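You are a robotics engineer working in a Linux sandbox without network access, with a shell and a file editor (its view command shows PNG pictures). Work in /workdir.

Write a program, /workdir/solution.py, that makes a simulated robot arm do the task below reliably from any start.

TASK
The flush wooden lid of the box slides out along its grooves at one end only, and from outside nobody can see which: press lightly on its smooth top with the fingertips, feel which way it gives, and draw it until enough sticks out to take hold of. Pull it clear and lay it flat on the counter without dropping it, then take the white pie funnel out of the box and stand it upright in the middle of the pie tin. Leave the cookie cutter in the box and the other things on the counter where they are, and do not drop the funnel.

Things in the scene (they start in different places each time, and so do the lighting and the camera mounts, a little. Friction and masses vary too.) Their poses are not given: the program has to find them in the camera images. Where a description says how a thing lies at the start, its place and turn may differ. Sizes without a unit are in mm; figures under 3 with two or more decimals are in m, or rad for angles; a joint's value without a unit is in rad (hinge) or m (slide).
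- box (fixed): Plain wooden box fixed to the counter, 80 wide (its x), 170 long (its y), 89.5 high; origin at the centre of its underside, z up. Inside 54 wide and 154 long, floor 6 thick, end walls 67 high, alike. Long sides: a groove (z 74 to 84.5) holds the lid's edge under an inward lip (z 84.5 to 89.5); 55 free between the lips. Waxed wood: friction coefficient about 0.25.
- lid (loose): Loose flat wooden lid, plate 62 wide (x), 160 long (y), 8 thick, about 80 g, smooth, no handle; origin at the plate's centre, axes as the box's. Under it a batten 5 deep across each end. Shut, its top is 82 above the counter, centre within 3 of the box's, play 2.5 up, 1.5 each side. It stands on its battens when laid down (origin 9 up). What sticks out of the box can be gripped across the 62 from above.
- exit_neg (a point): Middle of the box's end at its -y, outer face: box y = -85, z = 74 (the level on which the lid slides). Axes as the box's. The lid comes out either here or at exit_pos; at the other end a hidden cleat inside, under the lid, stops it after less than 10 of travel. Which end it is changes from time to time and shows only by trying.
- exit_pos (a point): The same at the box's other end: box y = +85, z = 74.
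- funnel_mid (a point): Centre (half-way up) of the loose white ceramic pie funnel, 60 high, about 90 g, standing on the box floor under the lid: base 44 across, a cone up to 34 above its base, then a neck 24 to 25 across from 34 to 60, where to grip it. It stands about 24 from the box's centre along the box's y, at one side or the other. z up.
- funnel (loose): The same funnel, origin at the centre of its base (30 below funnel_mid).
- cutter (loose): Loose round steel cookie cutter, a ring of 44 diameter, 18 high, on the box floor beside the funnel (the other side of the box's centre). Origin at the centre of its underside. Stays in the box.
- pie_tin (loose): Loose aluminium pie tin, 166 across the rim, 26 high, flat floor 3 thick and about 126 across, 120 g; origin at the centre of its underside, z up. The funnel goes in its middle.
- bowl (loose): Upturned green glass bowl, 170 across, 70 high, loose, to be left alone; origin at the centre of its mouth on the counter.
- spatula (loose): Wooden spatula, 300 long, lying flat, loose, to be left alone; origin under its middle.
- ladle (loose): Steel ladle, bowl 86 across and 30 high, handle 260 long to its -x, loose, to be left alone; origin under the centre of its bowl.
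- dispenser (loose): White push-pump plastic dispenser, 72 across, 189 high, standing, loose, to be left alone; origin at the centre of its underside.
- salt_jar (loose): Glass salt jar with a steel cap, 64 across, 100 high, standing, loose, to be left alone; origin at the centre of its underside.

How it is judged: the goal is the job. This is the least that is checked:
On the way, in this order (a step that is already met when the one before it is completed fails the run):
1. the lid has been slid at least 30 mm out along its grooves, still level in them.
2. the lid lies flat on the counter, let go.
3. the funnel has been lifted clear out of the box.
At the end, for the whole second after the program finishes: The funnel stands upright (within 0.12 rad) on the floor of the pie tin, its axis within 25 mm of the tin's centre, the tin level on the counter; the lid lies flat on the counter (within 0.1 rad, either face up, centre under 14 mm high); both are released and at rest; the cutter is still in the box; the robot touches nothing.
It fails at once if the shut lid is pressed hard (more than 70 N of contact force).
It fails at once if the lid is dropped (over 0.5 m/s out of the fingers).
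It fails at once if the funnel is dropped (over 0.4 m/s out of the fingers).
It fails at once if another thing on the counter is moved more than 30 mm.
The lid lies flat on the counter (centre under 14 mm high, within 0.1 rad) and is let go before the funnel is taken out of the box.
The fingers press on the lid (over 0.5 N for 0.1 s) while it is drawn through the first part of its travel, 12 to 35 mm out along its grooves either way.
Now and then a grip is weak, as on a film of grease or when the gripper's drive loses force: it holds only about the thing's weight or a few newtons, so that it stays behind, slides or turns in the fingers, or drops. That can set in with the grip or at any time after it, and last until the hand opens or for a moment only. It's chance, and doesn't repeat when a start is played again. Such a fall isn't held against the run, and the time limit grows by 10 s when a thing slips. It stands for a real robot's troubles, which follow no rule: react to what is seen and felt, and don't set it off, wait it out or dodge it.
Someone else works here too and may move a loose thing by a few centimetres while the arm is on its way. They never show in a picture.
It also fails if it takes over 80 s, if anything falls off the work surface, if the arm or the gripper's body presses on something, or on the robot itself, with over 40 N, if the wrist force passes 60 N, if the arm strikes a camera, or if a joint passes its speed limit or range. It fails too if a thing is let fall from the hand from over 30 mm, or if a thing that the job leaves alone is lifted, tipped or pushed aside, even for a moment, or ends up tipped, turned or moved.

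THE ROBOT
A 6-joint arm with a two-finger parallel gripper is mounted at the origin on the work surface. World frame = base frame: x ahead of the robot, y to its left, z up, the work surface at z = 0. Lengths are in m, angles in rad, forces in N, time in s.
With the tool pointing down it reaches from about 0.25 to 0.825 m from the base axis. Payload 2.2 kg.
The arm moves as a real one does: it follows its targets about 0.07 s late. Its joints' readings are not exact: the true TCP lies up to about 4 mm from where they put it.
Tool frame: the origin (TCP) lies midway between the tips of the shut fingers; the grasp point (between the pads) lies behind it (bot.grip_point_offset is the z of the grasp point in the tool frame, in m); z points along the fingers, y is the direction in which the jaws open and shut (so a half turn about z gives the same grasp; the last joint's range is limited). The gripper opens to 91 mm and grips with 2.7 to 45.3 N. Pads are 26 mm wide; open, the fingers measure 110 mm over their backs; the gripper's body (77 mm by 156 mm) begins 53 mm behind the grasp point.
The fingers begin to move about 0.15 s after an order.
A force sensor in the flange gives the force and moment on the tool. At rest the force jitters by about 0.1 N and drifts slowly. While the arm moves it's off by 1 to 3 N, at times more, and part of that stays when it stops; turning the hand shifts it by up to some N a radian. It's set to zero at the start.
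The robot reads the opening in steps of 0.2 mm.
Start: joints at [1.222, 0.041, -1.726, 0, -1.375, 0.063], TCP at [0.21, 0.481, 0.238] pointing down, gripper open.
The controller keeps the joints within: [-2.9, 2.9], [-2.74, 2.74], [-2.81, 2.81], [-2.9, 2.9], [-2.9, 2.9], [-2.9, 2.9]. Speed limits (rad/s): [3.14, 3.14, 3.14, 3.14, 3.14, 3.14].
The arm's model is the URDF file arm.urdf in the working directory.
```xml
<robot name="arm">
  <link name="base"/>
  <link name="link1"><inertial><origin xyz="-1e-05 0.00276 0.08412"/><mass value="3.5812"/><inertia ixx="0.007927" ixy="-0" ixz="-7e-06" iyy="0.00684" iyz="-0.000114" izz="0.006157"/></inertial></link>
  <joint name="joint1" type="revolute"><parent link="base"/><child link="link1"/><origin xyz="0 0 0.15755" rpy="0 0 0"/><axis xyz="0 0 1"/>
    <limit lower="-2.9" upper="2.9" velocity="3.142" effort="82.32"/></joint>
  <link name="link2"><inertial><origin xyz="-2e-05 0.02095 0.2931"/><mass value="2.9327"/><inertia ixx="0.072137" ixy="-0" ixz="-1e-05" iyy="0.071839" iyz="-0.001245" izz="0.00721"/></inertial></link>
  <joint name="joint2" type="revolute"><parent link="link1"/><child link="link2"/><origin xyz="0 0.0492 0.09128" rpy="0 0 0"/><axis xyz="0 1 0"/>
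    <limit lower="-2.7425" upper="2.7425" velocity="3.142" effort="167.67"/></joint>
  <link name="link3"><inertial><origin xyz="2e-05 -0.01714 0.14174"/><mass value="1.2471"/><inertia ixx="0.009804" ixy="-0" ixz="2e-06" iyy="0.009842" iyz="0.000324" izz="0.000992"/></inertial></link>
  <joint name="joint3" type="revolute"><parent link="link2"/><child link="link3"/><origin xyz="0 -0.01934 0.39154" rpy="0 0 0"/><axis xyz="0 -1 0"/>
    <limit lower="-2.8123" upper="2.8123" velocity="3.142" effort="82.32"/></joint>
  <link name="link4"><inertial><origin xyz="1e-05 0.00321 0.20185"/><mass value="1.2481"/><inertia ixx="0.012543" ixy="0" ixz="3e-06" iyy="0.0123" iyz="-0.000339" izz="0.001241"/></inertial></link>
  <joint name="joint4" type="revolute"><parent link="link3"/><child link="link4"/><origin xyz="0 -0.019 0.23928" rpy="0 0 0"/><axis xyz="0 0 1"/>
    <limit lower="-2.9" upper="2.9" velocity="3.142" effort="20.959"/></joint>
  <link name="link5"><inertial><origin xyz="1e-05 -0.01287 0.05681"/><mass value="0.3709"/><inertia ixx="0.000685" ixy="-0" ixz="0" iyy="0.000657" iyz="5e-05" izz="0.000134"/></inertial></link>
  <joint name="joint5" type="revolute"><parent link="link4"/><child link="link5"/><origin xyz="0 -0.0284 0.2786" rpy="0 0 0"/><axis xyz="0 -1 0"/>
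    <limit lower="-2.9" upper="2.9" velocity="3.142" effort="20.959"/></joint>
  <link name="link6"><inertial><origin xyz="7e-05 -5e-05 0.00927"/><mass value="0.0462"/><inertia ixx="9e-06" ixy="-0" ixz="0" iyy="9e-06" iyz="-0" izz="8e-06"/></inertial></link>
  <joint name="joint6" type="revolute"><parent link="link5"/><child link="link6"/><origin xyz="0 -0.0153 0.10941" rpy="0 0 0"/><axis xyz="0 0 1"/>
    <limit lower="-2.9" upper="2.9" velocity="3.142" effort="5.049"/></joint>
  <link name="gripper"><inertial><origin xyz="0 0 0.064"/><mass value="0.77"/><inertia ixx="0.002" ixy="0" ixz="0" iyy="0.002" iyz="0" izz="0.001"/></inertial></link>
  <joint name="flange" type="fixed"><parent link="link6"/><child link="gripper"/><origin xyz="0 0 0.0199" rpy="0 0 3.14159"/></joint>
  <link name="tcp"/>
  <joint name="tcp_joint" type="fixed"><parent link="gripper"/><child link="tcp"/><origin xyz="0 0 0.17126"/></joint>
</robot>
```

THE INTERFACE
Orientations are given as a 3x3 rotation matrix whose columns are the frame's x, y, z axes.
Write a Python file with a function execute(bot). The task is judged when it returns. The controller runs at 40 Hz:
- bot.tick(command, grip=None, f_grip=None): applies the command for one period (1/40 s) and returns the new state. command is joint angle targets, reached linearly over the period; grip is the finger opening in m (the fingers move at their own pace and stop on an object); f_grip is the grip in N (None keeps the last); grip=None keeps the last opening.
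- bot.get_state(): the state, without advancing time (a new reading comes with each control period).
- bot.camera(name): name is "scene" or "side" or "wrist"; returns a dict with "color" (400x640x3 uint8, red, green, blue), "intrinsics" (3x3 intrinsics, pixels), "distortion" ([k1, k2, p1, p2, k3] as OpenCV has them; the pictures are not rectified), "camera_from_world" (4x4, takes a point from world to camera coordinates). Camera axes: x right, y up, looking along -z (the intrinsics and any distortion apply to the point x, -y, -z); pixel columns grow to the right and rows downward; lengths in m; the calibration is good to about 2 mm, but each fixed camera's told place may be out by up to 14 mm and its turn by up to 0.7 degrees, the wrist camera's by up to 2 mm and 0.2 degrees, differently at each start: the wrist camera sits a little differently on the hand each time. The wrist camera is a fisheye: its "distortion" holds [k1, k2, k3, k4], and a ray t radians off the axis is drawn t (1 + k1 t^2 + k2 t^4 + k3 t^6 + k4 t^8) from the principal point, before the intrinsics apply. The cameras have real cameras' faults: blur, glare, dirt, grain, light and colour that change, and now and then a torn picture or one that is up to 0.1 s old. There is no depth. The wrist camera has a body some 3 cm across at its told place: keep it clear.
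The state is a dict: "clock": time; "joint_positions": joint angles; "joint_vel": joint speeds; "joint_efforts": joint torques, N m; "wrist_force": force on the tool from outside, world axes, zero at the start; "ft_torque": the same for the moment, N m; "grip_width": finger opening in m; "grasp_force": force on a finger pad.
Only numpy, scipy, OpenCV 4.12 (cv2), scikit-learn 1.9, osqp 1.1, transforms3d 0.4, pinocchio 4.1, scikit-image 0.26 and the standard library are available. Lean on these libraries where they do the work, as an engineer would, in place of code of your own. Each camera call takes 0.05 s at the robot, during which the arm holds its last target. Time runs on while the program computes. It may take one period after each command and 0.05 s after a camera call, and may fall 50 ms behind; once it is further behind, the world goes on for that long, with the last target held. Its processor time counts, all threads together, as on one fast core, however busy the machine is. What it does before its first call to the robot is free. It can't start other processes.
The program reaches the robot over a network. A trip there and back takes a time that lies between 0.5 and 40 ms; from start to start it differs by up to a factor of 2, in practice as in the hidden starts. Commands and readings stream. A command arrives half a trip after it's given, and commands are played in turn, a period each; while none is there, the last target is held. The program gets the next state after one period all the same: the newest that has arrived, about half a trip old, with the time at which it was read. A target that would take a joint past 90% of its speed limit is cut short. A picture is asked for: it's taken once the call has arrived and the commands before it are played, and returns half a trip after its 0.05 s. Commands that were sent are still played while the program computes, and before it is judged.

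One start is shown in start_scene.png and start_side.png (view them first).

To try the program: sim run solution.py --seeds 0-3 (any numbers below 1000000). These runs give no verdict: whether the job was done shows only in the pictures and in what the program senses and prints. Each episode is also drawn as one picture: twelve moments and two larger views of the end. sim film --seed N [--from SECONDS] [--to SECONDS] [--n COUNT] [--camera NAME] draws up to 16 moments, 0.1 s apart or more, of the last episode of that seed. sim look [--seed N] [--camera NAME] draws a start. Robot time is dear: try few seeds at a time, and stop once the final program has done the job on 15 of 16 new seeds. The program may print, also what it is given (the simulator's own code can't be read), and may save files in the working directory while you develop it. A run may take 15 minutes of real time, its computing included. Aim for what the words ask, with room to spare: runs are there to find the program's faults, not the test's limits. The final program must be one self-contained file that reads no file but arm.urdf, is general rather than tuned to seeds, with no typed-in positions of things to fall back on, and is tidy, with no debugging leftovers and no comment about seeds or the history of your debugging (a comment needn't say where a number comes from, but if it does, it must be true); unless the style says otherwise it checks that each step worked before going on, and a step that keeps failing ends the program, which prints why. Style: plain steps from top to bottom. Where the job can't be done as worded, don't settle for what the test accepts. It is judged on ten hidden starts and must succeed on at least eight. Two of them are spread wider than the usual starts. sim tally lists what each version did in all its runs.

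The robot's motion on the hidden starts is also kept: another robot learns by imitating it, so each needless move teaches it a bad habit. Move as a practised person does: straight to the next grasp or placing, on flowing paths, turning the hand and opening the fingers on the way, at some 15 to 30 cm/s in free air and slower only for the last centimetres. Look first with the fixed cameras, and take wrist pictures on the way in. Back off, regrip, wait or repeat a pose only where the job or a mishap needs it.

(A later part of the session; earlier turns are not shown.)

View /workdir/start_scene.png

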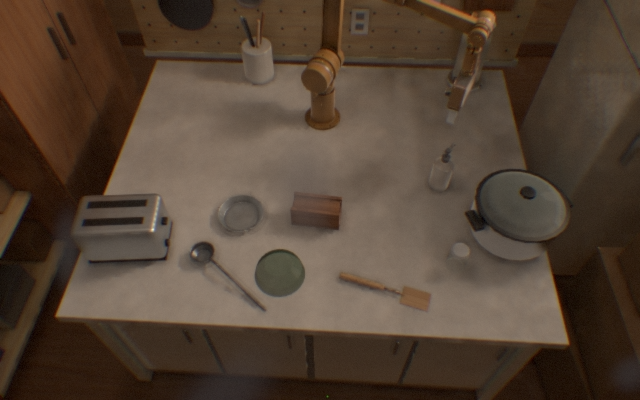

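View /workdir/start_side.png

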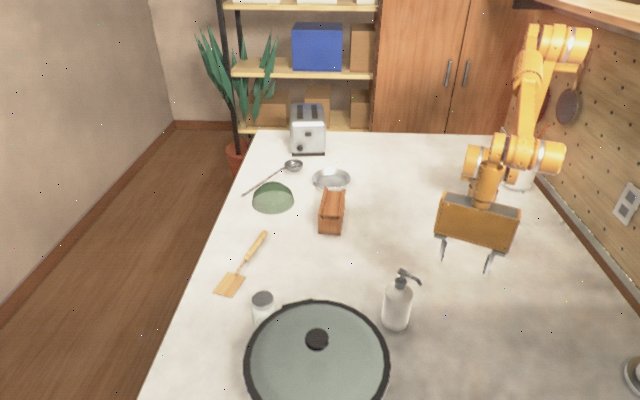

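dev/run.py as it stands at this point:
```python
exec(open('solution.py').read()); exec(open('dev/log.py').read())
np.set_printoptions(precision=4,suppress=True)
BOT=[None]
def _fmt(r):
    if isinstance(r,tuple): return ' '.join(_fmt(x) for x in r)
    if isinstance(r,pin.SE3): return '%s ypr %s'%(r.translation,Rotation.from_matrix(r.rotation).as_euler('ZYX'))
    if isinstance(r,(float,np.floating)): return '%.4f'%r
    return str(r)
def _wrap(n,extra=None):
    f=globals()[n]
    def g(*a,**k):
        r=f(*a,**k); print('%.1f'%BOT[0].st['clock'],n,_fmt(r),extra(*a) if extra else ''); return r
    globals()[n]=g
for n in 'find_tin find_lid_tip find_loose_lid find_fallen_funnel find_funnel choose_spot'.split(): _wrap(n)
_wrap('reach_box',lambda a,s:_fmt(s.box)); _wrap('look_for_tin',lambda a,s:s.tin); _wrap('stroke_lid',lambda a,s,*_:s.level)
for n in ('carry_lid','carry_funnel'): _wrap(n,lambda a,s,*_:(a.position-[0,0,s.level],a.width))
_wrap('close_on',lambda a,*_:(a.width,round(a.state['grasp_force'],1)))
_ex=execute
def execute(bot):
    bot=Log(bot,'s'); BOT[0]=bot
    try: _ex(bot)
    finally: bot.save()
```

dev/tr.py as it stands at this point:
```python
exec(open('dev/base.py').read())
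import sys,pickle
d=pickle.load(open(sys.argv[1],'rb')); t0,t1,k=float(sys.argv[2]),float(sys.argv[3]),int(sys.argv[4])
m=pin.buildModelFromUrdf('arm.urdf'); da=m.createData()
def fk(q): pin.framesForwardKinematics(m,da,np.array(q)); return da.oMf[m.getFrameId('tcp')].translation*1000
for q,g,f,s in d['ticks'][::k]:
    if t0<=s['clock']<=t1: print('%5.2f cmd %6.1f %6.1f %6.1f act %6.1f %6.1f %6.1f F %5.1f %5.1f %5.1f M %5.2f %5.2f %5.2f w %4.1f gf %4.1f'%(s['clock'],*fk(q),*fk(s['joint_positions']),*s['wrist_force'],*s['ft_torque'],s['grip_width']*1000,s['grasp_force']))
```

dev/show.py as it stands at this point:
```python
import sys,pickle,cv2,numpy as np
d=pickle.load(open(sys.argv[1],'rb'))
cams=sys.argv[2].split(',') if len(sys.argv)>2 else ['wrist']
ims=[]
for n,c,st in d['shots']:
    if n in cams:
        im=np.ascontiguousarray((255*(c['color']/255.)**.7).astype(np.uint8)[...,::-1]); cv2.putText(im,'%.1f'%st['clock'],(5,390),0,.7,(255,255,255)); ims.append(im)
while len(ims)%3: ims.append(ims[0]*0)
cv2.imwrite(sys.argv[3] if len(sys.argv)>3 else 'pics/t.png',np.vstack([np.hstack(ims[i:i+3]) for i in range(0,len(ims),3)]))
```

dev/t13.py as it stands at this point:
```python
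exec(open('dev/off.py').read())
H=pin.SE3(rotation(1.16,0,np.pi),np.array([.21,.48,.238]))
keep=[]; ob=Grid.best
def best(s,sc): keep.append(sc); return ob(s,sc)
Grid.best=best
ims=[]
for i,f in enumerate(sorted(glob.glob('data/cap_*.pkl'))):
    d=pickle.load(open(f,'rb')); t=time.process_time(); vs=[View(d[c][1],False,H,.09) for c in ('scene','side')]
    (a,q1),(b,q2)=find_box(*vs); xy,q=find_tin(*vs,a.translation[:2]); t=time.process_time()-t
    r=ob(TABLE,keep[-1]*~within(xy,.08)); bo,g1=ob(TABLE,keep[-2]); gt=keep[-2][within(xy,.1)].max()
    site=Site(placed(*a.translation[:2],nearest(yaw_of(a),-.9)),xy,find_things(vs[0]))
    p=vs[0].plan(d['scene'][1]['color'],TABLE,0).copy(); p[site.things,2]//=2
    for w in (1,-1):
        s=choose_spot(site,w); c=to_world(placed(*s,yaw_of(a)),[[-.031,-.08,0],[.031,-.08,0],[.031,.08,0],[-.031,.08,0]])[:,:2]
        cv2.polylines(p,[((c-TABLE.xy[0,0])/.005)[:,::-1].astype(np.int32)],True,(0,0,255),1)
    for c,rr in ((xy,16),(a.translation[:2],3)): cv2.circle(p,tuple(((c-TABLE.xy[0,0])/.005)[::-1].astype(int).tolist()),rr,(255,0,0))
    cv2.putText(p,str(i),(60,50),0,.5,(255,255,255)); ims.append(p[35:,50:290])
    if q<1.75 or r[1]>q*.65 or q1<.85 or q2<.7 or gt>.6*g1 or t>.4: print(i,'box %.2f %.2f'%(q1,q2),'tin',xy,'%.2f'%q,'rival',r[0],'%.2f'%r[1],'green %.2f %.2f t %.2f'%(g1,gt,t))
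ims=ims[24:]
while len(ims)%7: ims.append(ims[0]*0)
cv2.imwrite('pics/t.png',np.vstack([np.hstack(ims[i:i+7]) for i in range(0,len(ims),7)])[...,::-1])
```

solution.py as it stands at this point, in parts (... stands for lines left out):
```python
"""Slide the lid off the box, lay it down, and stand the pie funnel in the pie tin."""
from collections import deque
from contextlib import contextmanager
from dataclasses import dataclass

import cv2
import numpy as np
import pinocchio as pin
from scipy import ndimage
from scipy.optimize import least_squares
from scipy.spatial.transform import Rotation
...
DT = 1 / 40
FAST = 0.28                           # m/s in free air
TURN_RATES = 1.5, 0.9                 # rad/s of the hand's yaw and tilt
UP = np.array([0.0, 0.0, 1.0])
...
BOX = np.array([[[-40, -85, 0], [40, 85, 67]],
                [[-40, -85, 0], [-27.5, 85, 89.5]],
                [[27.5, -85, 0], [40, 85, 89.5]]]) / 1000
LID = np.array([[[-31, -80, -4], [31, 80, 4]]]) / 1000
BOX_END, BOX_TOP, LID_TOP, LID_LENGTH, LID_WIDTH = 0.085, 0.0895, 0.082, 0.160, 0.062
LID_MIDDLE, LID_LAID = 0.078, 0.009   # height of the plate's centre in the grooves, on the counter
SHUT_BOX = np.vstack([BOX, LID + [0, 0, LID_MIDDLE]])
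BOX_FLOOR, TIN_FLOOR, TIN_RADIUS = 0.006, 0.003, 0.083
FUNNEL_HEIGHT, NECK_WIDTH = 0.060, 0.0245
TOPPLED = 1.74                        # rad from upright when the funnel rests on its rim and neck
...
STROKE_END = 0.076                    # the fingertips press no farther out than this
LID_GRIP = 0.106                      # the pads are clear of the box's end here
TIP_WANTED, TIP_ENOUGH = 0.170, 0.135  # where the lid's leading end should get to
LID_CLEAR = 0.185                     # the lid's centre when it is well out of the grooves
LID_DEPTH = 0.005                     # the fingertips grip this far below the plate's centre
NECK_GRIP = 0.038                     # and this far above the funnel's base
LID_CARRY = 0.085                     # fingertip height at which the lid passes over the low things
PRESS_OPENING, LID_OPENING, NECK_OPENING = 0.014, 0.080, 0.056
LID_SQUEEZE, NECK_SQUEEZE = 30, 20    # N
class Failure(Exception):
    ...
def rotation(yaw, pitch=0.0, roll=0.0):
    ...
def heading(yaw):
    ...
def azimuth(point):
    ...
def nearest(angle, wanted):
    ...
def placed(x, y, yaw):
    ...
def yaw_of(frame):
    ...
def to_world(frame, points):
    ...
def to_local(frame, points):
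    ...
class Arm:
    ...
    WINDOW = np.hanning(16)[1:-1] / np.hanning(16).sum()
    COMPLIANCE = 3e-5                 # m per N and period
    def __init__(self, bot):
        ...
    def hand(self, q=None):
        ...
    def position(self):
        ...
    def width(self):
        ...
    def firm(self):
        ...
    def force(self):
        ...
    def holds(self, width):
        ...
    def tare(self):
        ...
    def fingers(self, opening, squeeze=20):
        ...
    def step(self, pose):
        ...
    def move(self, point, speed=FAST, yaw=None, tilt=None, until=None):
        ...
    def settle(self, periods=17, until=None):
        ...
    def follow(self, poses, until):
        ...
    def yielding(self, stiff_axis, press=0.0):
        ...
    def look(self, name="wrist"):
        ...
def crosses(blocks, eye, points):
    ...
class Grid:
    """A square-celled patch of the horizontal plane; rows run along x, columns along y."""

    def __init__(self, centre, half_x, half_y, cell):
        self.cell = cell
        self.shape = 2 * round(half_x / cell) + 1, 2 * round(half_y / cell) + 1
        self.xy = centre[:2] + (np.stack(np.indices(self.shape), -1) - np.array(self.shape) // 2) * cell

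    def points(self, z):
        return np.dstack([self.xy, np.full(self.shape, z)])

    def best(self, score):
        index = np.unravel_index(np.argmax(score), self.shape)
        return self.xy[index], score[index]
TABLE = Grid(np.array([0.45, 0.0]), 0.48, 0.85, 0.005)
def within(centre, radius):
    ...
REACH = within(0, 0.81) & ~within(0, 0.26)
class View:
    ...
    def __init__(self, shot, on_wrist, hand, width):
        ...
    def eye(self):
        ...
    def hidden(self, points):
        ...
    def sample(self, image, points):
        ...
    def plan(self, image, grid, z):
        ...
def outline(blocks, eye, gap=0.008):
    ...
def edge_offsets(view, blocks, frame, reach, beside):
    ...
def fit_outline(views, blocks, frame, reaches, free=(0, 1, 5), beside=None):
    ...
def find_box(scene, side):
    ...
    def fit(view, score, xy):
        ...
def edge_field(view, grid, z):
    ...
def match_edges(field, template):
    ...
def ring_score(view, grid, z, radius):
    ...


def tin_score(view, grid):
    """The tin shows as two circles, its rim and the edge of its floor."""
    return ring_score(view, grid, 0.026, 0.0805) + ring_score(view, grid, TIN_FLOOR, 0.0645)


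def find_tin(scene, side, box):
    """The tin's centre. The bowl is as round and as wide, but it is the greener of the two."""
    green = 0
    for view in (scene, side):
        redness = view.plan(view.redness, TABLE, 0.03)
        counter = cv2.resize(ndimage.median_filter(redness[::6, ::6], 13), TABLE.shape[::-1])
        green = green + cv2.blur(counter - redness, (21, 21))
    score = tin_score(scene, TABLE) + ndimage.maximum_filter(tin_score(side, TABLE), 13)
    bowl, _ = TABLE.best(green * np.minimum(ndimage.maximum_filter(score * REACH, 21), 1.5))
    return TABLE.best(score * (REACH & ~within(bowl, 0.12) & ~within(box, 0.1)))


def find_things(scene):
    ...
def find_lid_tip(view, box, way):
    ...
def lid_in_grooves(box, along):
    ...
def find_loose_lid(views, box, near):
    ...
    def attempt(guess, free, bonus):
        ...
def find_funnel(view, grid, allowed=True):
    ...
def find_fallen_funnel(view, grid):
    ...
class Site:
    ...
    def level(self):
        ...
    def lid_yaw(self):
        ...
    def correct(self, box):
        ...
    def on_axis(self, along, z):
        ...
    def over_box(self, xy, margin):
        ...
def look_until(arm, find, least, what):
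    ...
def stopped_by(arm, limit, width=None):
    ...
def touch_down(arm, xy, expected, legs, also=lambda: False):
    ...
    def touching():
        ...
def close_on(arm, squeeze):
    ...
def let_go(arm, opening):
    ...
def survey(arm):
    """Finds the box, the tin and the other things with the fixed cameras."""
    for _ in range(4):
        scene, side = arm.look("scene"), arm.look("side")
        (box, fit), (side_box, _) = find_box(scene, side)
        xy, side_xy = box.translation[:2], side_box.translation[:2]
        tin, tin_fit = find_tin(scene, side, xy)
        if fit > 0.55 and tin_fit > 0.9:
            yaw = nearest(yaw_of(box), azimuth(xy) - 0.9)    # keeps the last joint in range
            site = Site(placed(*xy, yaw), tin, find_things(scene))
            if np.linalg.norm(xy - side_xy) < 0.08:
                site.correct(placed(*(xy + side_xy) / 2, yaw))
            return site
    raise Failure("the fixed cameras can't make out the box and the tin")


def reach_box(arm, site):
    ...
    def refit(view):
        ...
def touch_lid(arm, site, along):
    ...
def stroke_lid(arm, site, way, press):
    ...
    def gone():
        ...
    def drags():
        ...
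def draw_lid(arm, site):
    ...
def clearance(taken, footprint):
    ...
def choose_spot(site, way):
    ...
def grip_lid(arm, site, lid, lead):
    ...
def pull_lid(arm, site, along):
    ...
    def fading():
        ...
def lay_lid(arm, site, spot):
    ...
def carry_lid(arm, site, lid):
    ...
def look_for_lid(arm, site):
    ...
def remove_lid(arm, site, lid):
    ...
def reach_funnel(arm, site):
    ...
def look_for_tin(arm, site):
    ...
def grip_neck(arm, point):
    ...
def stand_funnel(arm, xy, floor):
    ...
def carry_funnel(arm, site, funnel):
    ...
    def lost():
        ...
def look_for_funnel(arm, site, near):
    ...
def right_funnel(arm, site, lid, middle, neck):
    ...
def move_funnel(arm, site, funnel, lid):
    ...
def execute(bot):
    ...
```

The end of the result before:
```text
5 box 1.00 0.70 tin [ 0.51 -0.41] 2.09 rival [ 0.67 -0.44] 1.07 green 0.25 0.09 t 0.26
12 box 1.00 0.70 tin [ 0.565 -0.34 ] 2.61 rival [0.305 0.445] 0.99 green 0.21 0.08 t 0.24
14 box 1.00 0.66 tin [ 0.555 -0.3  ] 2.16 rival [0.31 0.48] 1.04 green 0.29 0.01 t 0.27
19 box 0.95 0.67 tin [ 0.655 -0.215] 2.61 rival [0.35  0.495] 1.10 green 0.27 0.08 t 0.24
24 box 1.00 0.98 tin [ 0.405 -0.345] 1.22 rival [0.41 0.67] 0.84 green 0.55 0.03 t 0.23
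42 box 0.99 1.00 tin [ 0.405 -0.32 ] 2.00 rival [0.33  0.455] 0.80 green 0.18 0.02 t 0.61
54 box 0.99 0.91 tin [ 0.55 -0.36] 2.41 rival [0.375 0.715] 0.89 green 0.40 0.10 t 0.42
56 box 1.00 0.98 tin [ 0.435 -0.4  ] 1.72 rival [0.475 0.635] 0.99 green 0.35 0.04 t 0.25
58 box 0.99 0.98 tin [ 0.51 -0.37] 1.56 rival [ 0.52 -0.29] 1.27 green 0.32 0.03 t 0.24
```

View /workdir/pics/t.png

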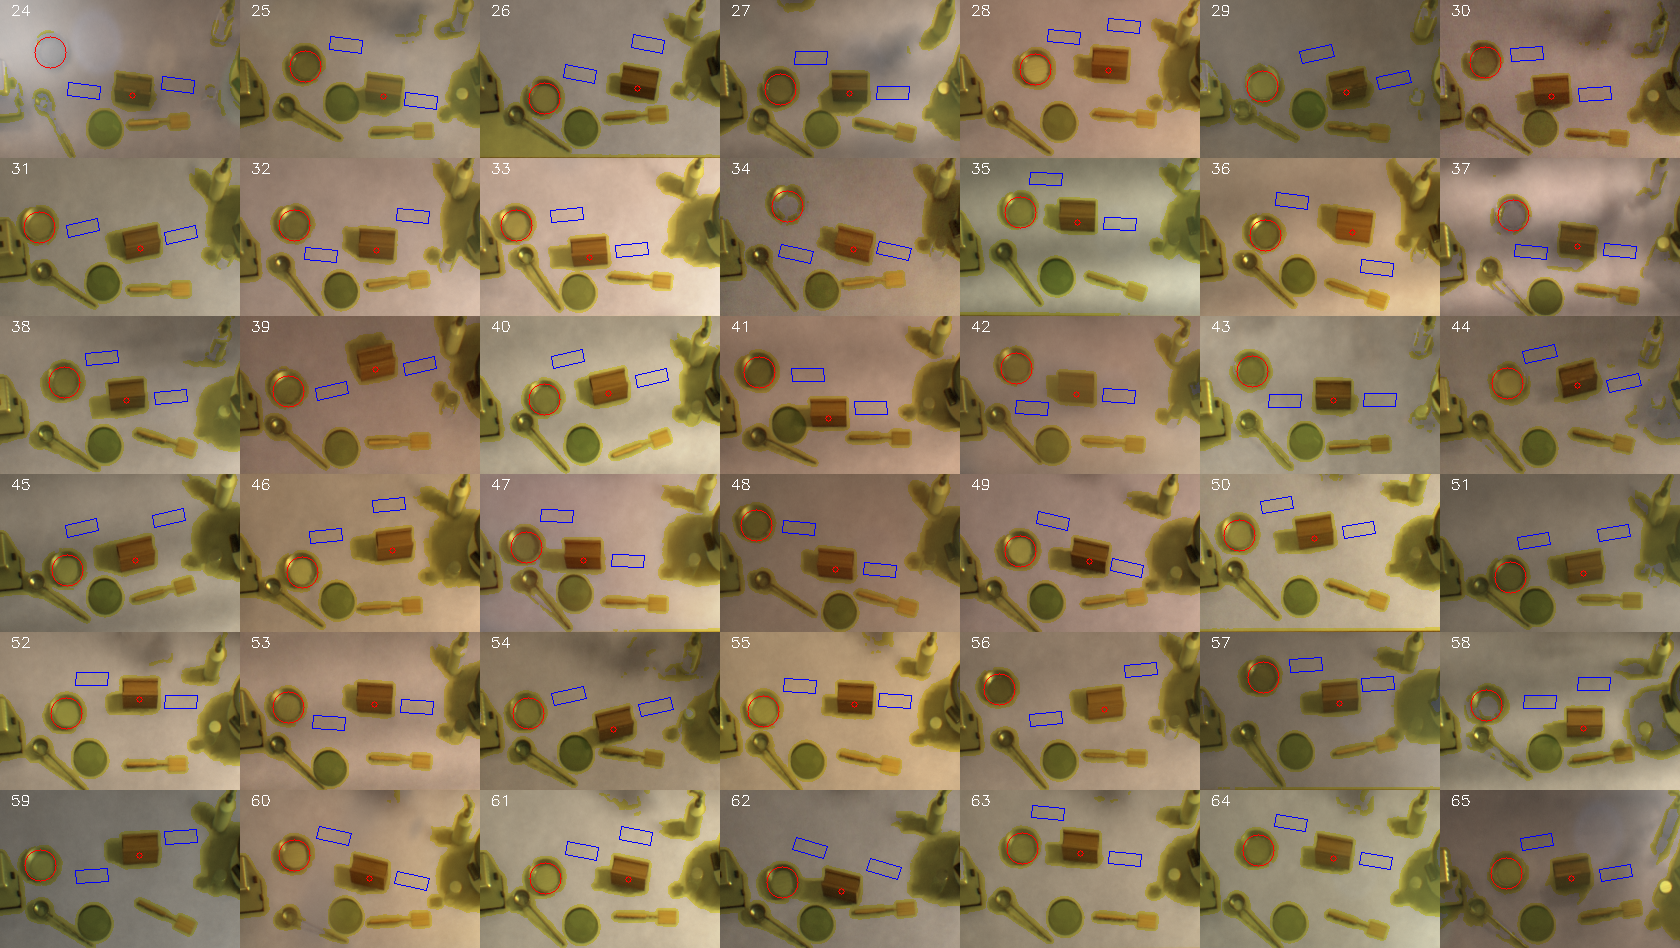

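```bash
cd /workdir; python - <<'E'
s=open('solution.py').read()
def rep(a,b):
    global s
    assert s.count(a)==1,a
    s=s.replace(a,b)
rep("def find_tin(scene, side, box):","def find_tin(scene, side, box, offset):")
rep('''    """The tin's centre. The bowl is as round and as wide, but it is the greener of the two."""
    green = 0
    for view in (scene, side):
        redness = view.plan(view.redness, TABLE, 0.03)
''','''    """The tin's centre as the scene camera has it; the side camera has things `offset` from there.
    The bowl is as round and as wide, but it is the greener of the two."""
    side_table = TABLE.moved(offset)
    green = 0
    for view, grid in ((scene, TABLE), (side, side_table)):
        redness = view.plan(view.redness, grid, 0.03)
''')
rep("tin_score(side, TABLE), 13)","tin_score(side, side_table), 13)")
rep('''    def points(self, z):''','''    def moved(self, offset):
        other = copy(self)
        other.xy = self.xy + offset
        return other

    def points(self, z):''')
rep("from dataclasses","from copy import copy\nfrom dataclasses")
rep('''        xy, side_xy = box.translation[:2], side_box.translation[:2]
        tin, tin_fit = find_tin(scene, side, xy)
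''','''        xy, offset = box.translation[:2], (side_box.translation - box.translation)[:2]
        if np.linalg.norm(offset) > 0.08:         # more than the cameras' mounts can explain
            offset = np.zeros(2)
        tin, tin_fit = find_tin(scene, side, xy, offset)
''')
rep('''            if np.linalg.norm(xy - side_xy) < 0.08:
                site.correct(placed(*(xy + side_xy) / 2, yaw))
''','''            site.correct(placed(*(xy + offset / 2), yaw))
''')
open('solution.py','w').write(s)
E
sed -i 's/find_tin(\*vs,a.translation\[:2\])/find_tin(*vs,a.translation[:2],(b.translation-a.translation)[:2])/; s/q2<.7 or //' dev/t13.py; OMP_NUM_THREADS=1 python dev/t13.py
for s in 1006-1007 2001 2003 2015 2028; do sim run dev/run.py --seeds $s | grep -v "close_on True\|printed\|find_tin\|look_for_tin\|^[0-9] run"; done
```

```text
24 box 1.00 0.98 tin [ 0.4   -0.335] 1.27 rival [0.445 0.66 ] 1.01 green 0.58 0.04 t 0.29
39 box 0.93 0.99 tin [ 0.52 -0.36] 2.53 rival [ 0.67 -0.42] 0.96 green 0.26 0.18 t 0.26
42 box 0.99 1.00 tin [ 0.405 -0.32 ] 2.00 rival [0.44 0.66] 0.90 green 0.19 0.02 t 0.66
54 box 0.99 0.91 tin [ 0.55 -0.36] 2.41 rival [0.465 0.64 ] 0.95 green 0.42 0.10 t 0.44
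56 box 1.00 0.98 tin [ 0.435 -0.4  ] 1.73 rival [0.475 0.635] 0.97 green 0.36 0.04 t 0.25
seed 1006: ran (22.37 s, 0.11 s of it while the program computed)
  peaks (forces smoothed over 0.04 s; joint_speed as a share of its limit): {'wrist_N': 19.24, 'joint_speed': 0.58}; upsets: ['pie_tin was moved 27 mm at 9.8 s']
    2.8 reach_box None [0.627  0.1034 0.    ] ypr [-0.1323  0.      0.    ]
    5.0 find_lid_tip 0.0860 
    6.8 stroke_lid -1 0.0813 0.0
    7.7 find_lid_tip inf 
    7.7 choose_spot [ 0.37 -0.08] 
    11.8 carry_lid True (array([ 0.3671, -0.1047,  0.005 ]), 0.061712)
    14.2 find_funnel [0.634  0.1274] 0.8531 
    19.9 carry_funnel True (array([ 0.5055, -0.291 ,  0.0404]), 0.023896)
    20.9 find_funnel [ 0.5067 -0.2898] 1.1495 
    Done: the lid lies on the counter and the funnel stands in the tin.
    log data/s_222760891.pkl
seed 1007: ran (20.92 s, 0.21 s of it while the program computed)
  peaks (forces smoothed over 0.04 s; joint_speed as a share of its limit): {'wrist_N': 18.72, 'joint_speed': 0.37}; upsets: ['pie_tin was moved 19 mm at 16.0 s']
    3.0 reach_box None [0.622  0.0674 0.    ] ypr [-0.1404  0.      0.    ]
    6.3 stroke_lid 1 0.0878 0.0
    7.2 find_lid_tip 0.1700 
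    7.2 choose_spot [0.6 0.3] 
    10.6 carry_lid True (array([0.6024, 0.3191, 0.0049]), 0.061712)
    12.8 find_funnel [0.622  0.0434] 1.2225 
    18.4 carry_funnel True (array([ 0.4199, -0.3244,  0.0406]), 0.023896)
    19.5 find_funnel [ 0.4199 -0.3244] 1.3504 
    Done: the lid lies on the counter and the funnel stands in the tin.
    log data/s_222758951.pkl
seed 1006 drawn, picture: /workdir/pics/film_116_1006.png
seed 1007 drawn, picture: /workdir/pics/film_116_1007.png
seed 2001: ran (20.51 s, 0.17 s of it while the program computed)
  peaks (forces smoothed over 0.04 s; joint_speed as a share of its limit): {'wrist_N': 14.33, 'joint_speed': 0.36}
    2.7 reach_box None [0.6107 0.1168 0.    ] ypr [0.2131 0.     0.    ]
    6.0 stroke_lid 1 0.0858 0.0
    6.9 find_lid_tip 0.1680 
    6.9 choose_spot [0.545 0.355] 
    10.2 carry_lid True (array([0.5406, 0.3757, 0.0057]), 0.061712)
    12.4 find_funnel [0.6027 0.1458] 1.4532 
    18.0 carry_funnel True (array([ 0.5747, -0.2966,  0.0405]), 0.023896)
    19.1 find_funnel [ 0.5747 -0.2942] 0.4860 
    Done: the lid lies on the counter and the funnel stands in the tin.
    log data/s_222787735.pkl
seed 2001 drawn, picture: /workdir/pics/film_117_2001.png
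seed 2003: ran (21.13 s, 0.22 s of it while the program computed)
  peaks (forces smoothed over 0.04 s; joint_speed as a share of its limit): {'wrist_N': 16.85, 'joint_speed': 0.37}
    2.5 reach_box None [0.5084 0.1404 0.    ] ypr [-0.0786  0.      0.    ]
    5.8 stroke_lid 1 0.0845 0.0
    6.7 find_lid_tip 0.1680 
    6.7 choose_spot [0.285 0.22 ] 
    11.1 carry_lid True (array([0.2867, 0.2421, 0.0052]), 0.061712)
    13.3 find_funnel [0.5074 0.1184] 1.0804 
    18.6 carry_funnel True (array([ 0.5084, -0.2234,  0.0404]), 0.023896)
    19.7 find_funnel [ 0.5096 -0.2222] 1.0395 
    Done: the lid lies on the counter and the funnel stands in the tin.
    log data/s_222814858.pkl
seed 2003 drawn, picture: /workdir/pics/film_118_2003.png
seed 2015: ran (20.73 s, 0.28 s of it while the program computed)
  peaks (forces smoothed over 0.04 s; joint_speed as a share of its limit): {'wrist_N': 21.23, 'joint_speed': 0.37}; upsets: ['pie_tin was moved 31 mm at 15.8 s']
    2.6 reach_box None [0.4261 0.0853 0.    ] ypr [0.2272 0.     0.    ]
    5.9 stroke_lid 1 0.0851 0.0
    6.8 find_lid_tip 0.1640 
    6.8 choose_spot [0.41  0.315] 
    10.0 carry_lid True (array([0.405 , 0.3374, 0.0039]), 0.061712)
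    12.2 find_funnel [0.4171 0.1123] 1.0201 
    18.2 carry_funnel True (array([ 0.5542, -0.3747,  0.0403]), 0.023896)
    19.3 find_funnel [ 0.5554 -0.3735] 1.9157 
    Done: the lid lies on the counter and the funnel stands in the tin.
    log data/s_222842967.pkl
seed 2015 drawn, picture: /workdir/pics/film_119_2015.png
seed 2028: ran (22.17 s, 0.21 s of it while the program computed)
  peaks (forces smoothed over 0.04 s; joint_speed as a share of its limit): {'wrist_N': 17.95, 'joint_speed': 0.64}; upsets: ['pie_tin was moved 17 mm at 11.2 s']
    3.0 reach_box None [0.6345 0.0789 0.    ] ypr [0.2391 0.     0.    ]
    5.2 find_lid_tip 0.0860 
    6.9 stroke_lid -1 0.0785 0.0
    7.8 find_lid_tip inf 
    7.8 choose_spot [ 0.465 -0.145] 
    12.0 carry_lid True (array([ 0.4718, -0.1721,  0.0037]), 0.061712)
    14.2 find_funnel [0.6395 0.0569] 1.9802 
    19.7 carry_funnel True (array([ 0.5626, -0.3369,  0.0405]), 0.023896)
    20.7 find_funnel [ 0.5638 -0.3369] 2.0736 
    Done: the lid lies on the counter and the funnel stands in the tin.
    log data/s_222870344.pkl
seed 2028 drawn, picture: /workdir/pics/film_120_2028.png
```

```bash
cd /workdir; sim film --seed 1006 --from 6.5 --to 12.5 --n 12 --camera wrist; python dev/tr.py data/s_222760891.pkl 8.6 11.2 3; python dev/show.py data/s_222787735.pkl wrist
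```

View /workdir/pics/film_116_1006.png

View /workdir/pics/t.png

```text
picture: /workdir/pics/part_1_1006.png
 8.62 cmd  613.1   -1.6   71.8 act  613.2   -2.5   71.8 F   0.3  -0.0   0.3 M  0.00  0.00 -0.01 w 71.5 gf  0.0
 8.70 cmd  613.0   -1.6   71.8 act  613.3   -2.2   71.8 F   0.4  -0.4  -0.4 M -0.06 -0.11 -0.04 w 63.6 gf  0.6
 8.78 cmd  613.0   -1.6   71.8 act  613.3   -2.0   71.8 F   0.5  -0.4   0.2 M -0.05  0.01  0.01 w 61.7 gf 29.9
 8.85 cmd  613.0   -1.9   71.9 act  613.3   -1.8   71.8 F   0.3  -0.5   0.4 M -0.05  0.01 -0.00 w 61.7 gf 29.9
 8.93 cmd  612.7   -4.2   72.0 act  613.3   -1.8   71.8 F   0.6  -0.1   0.2 M  0.00 -0.02 -0.02 w 61.7 gf 30.0
 9.00 cmd  611.9   -9.7   72.3 act  612.9   -2.2   71.5 F   1.0   2.3   4.7 M  0.40 -0.09 -0.02 w 61.7 gf 30.0
 9.07 cmd  610.9  -17.8   73.1 act  612.4   -6.1   71.4 F   0.9   2.0   3.7 M  0.41 -0.10 -0.01 w 61.7 gf 30.0
 9.15 cmd  609.7  -26.6   73.6 act  611.0  -14.4   71.2 F   1.1   1.1   1.9 M  0.17 -0.09  0.02 w 61.7 gf 30.0
 9.22 cmd  608.5  -35.4   74.0 act  609.2  -24.3   71.2 F   1.2   0.4  -0.8 M  0.02 -0.27 -0.09 w 61.7 gf 30.0
 9.30 cmd  607.4  -44.2   74.2 act  607.8  -34.4   71.7 F   0.8  -0.1  -0.8 M -0.02 -0.06 -0.03 w 61.7 gf 30.0
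 9.38 cmd  606.3  -53.1   74.4 act  606.6  -44.0   72.2 F   1.0   0.2  -0.6 M -0.05 -0.01 -0.01 w 61.7 gf 29.9
 9.45 cmd  605.1  -61.9   74.6 act  605.5  -53.3   72.8 F   1.3   0.6  -1.6 M -0.11 -0.02 -0.01 w 61.7 gf 29.9
 9.53 cmd  604.0  -70.7   74.6 act  604.5  -62.3   73.2 F   0.6  -0.0  -2.0 M -0.12 -0.00 -0.02 w 61.7 gf 30.0
 9.60 cmd  602.8  -79.5   74.7 act  603.6  -71.3   73.7 F   0.8   0.6  -2.9 M -0.11 -0.00 -0.01 w 61.7 gf 30.0
 9.68 cmd  601.6  -88.3   74.7 act  602.6  -80.1   73.9 F   0.6   0.7  -3.7 M -0.13  0.02 -0.00 w 61.7 gf 30.0
 9.75 cmd  599.3  -96.4   75.0 act  601.4  -88.9   74.3 F   0.7  -0.1  -1.5 M -0.03  0.01 -0.01 w 61.7 gf 30.0
 9.82 cmd  593.1 -101.9   75.5 act  599.4  -97.0   75.1 F   0.7  -1.0  -0.7 M -0.06 -0.05 -0.02 w 61.7 gf 30.0
 9.90 cmd  581.7 -104.2   76.1 act  592.3 -102.5   75.6 F   1.4  -1.0  -0.1 M -0.08 -0.03 -0.02 w 61.7 gf 30.0
 9.97 cmd  567.4 -104.5   76.8 act  580.7 -104.7   75.9 F   2.0   0.2  -1.2 M -0.06 -0.03 -0.01 w 61.7 gf 30.0
10.05 cmd  552.5 -104.5   77.6 act  566.1 -104.9   76.7 F   0.8   0.1  -1.3 M -0.04  0.01 -0.01 w 61.7 gf 30.0
10.12 cmd  537.7 -104.5   78.3 act  550.9 -104.6   77.7 F   0.7   0.1  -0.8 M -0.02  0.01  0.00 w 61.7 gf 30.0
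10.20 cmd  522.9 -104.5   79.1 act  536.1 -104.4   78.6 F   0.1   0.3  -0.3 M -0.03 -0.02  0.00 w 61.7 gf 30.0
10.28 cmd  508.1 -104.5   79.9 act  521.3 -104.4   79.4 F   0.7  -0.3  -1.0 M -0.01  0.01 -0.01 w 61.7 gf 30.0
10.35 cmd  493.2 -104.5   80.6 act  506.5 -104.3   80.2 F   1.1   0.3  -1.6 M -0.02  0.02 -0.01 w 61.7 gf 30.0
10.43 cmd  478.4 -104.5   81.4 act  491.6 -104.3   81.0 F   0.5   0.2  -1.1 M -0.03 -0.01  0.00 w 61.7 gf 30.0
10.50 cmd  463.6 -104.5   82.1 act  476.8 -104.3   81.7 F  -0.0   0.0  -1.1 M -0.04  0.02  0.00 w 61.7 gf 30.0
10.57 cmd  448.7 -104.5   82.9 act  462.0 -104.3   82.5 F   0.2   0.7  -0.7 M -0.01 -0.00 -0.01 w 61.7 gf 30.0
10.65 cmd  433.9 -104.5   83.6 act  447.2 -104.3   83.3 F   1.2   0.0  -0.5 M -0.03  0.01 -0.00 w 61.7 gf 30.0
10.72 cmd  419.5 -104.5   83.5 act  432.9 -104.3   84.0 F   0.3   1.3  -0.7 M -0.04  0.02  0.02 w 61.7 gf 30.0
10.80 cmd  406.5 -104.5   80.2 act  418.8 -104.3   83.9 F   0.5   0.1  -0.1 M -0.03  0.02 -0.00 w 61.7 gf 30.0
10.88 cmd  395.2 -104.5   72.9 act  405.7 -104.3   80.9 F   0.4  -0.6   0.3 M -0.02  0.03 -0.02 w 61.7 gf 30.0
10.95 cmd  385.1 -104.5   63.3 act  394.7 -104.4   73.9 F   0.5   0.9   0.4 M -0.01 -0.00  0.00 w 61.7 gf 30.0
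11.03 cmd  375.9 -104.5   53.6 act  384.4 -104.3   64.2 F   0.4  -0.2  -0.9 M -0.03  0.01 -0.00 w 61.7 gf 30.0
11.10 cmd  369.6 -104.5   44.7 act  375.0 -104.2   54.0 F  -0.6   0.4  -1.9 M -0.04  0.04 -0.02 w 61.7 gf 30.0
11.18 cmd  367.1 -104.5   36.9 act  368.6 -104.2   45.2 F  -1.3   0.4  -1.2 M -0.01  0.10  0.00 w 61.7 gf 30.0
```

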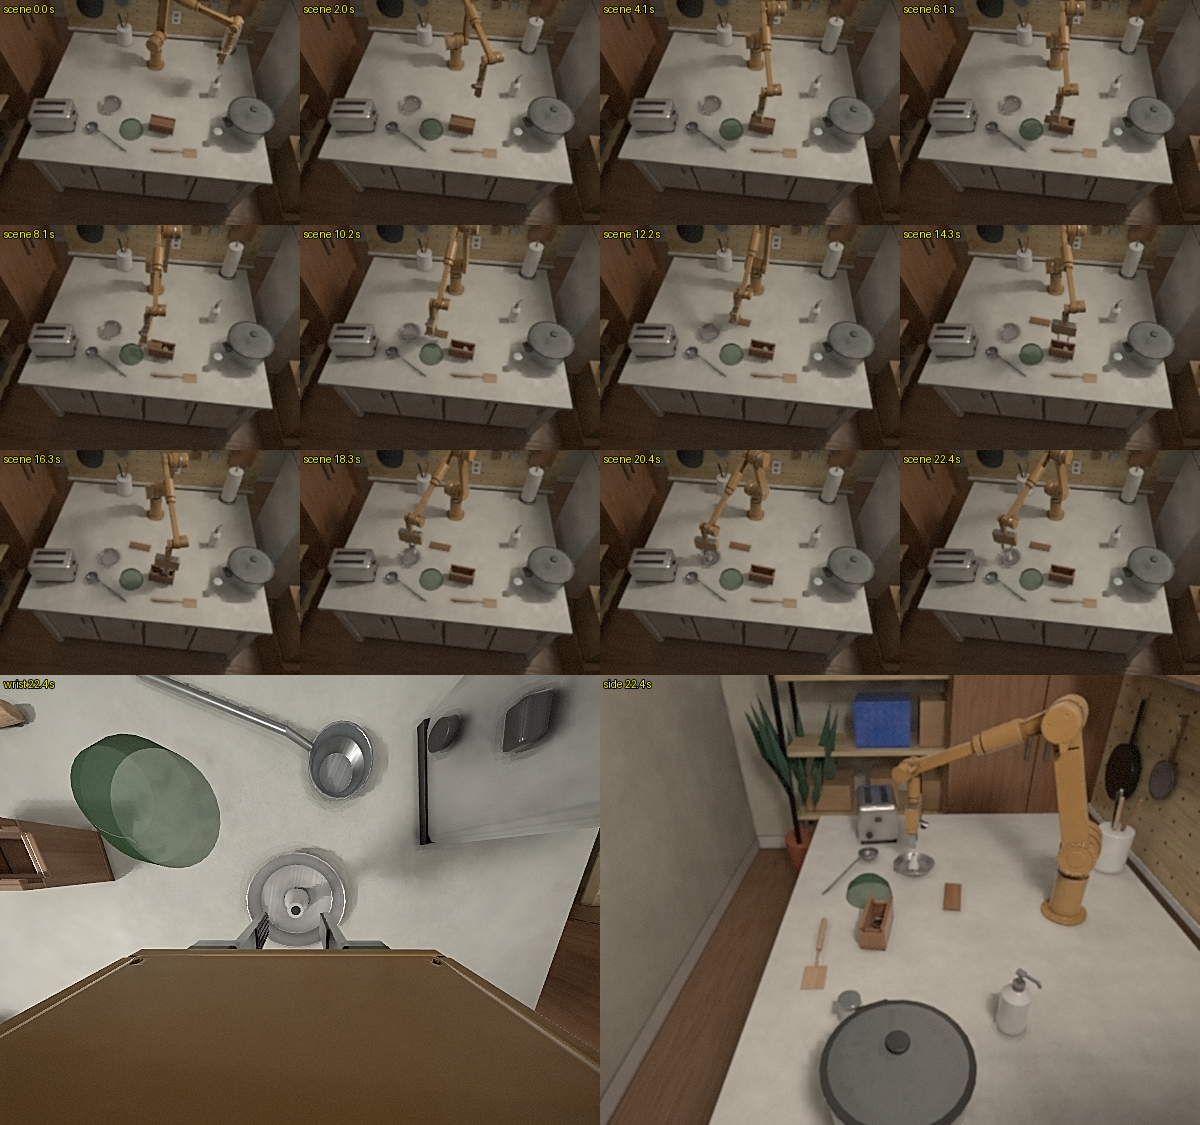

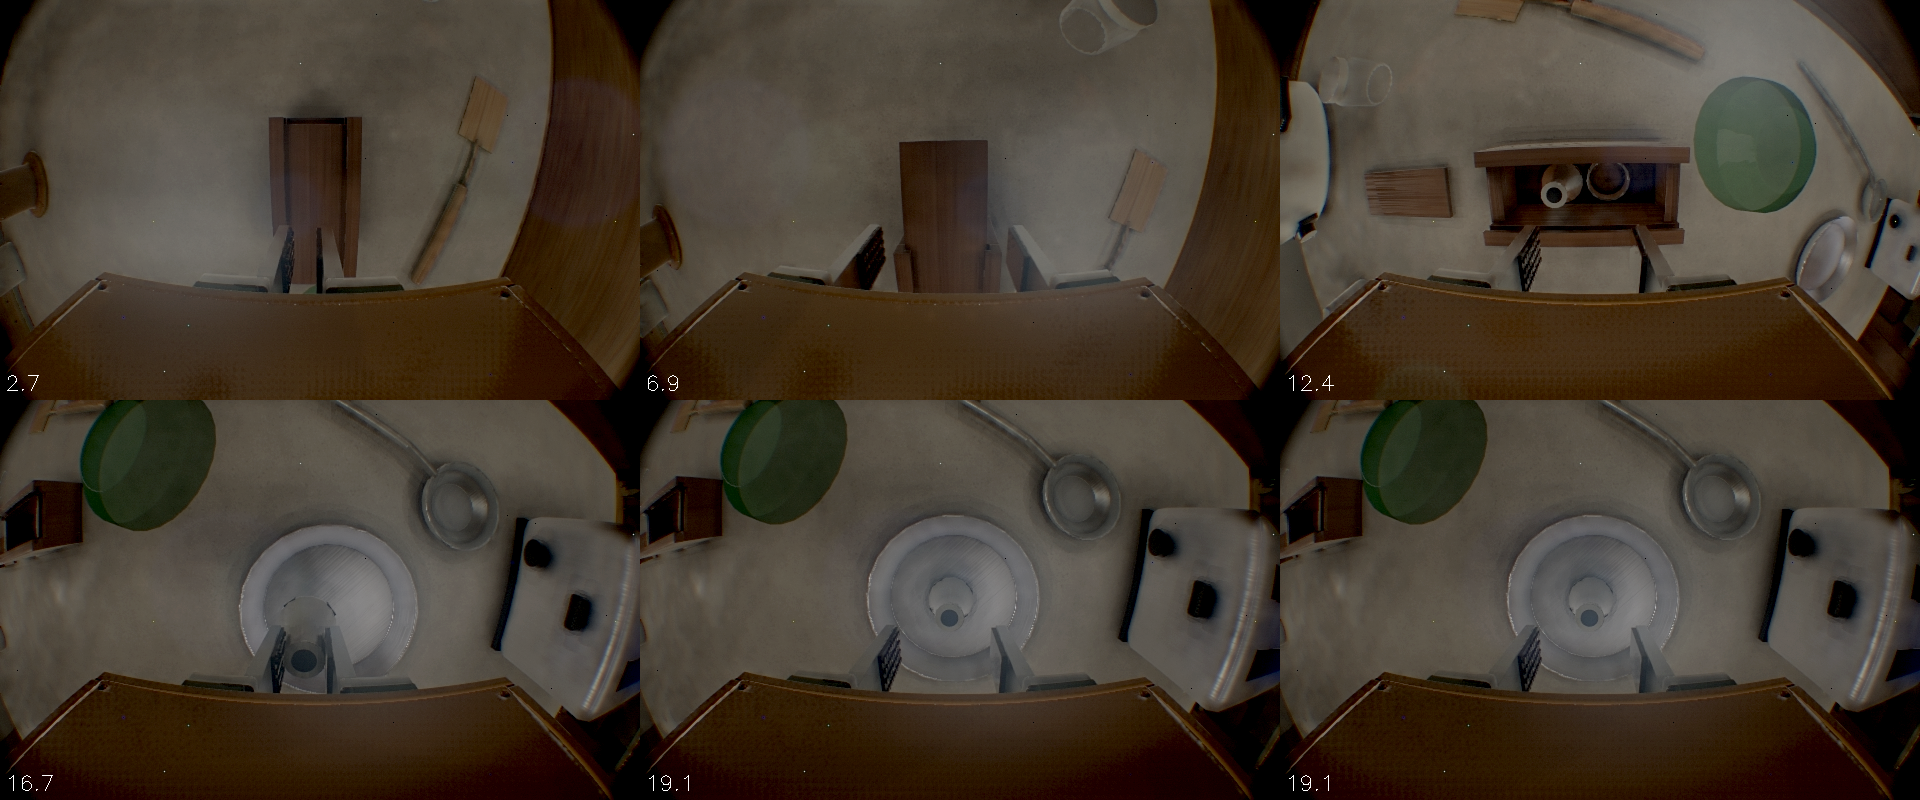

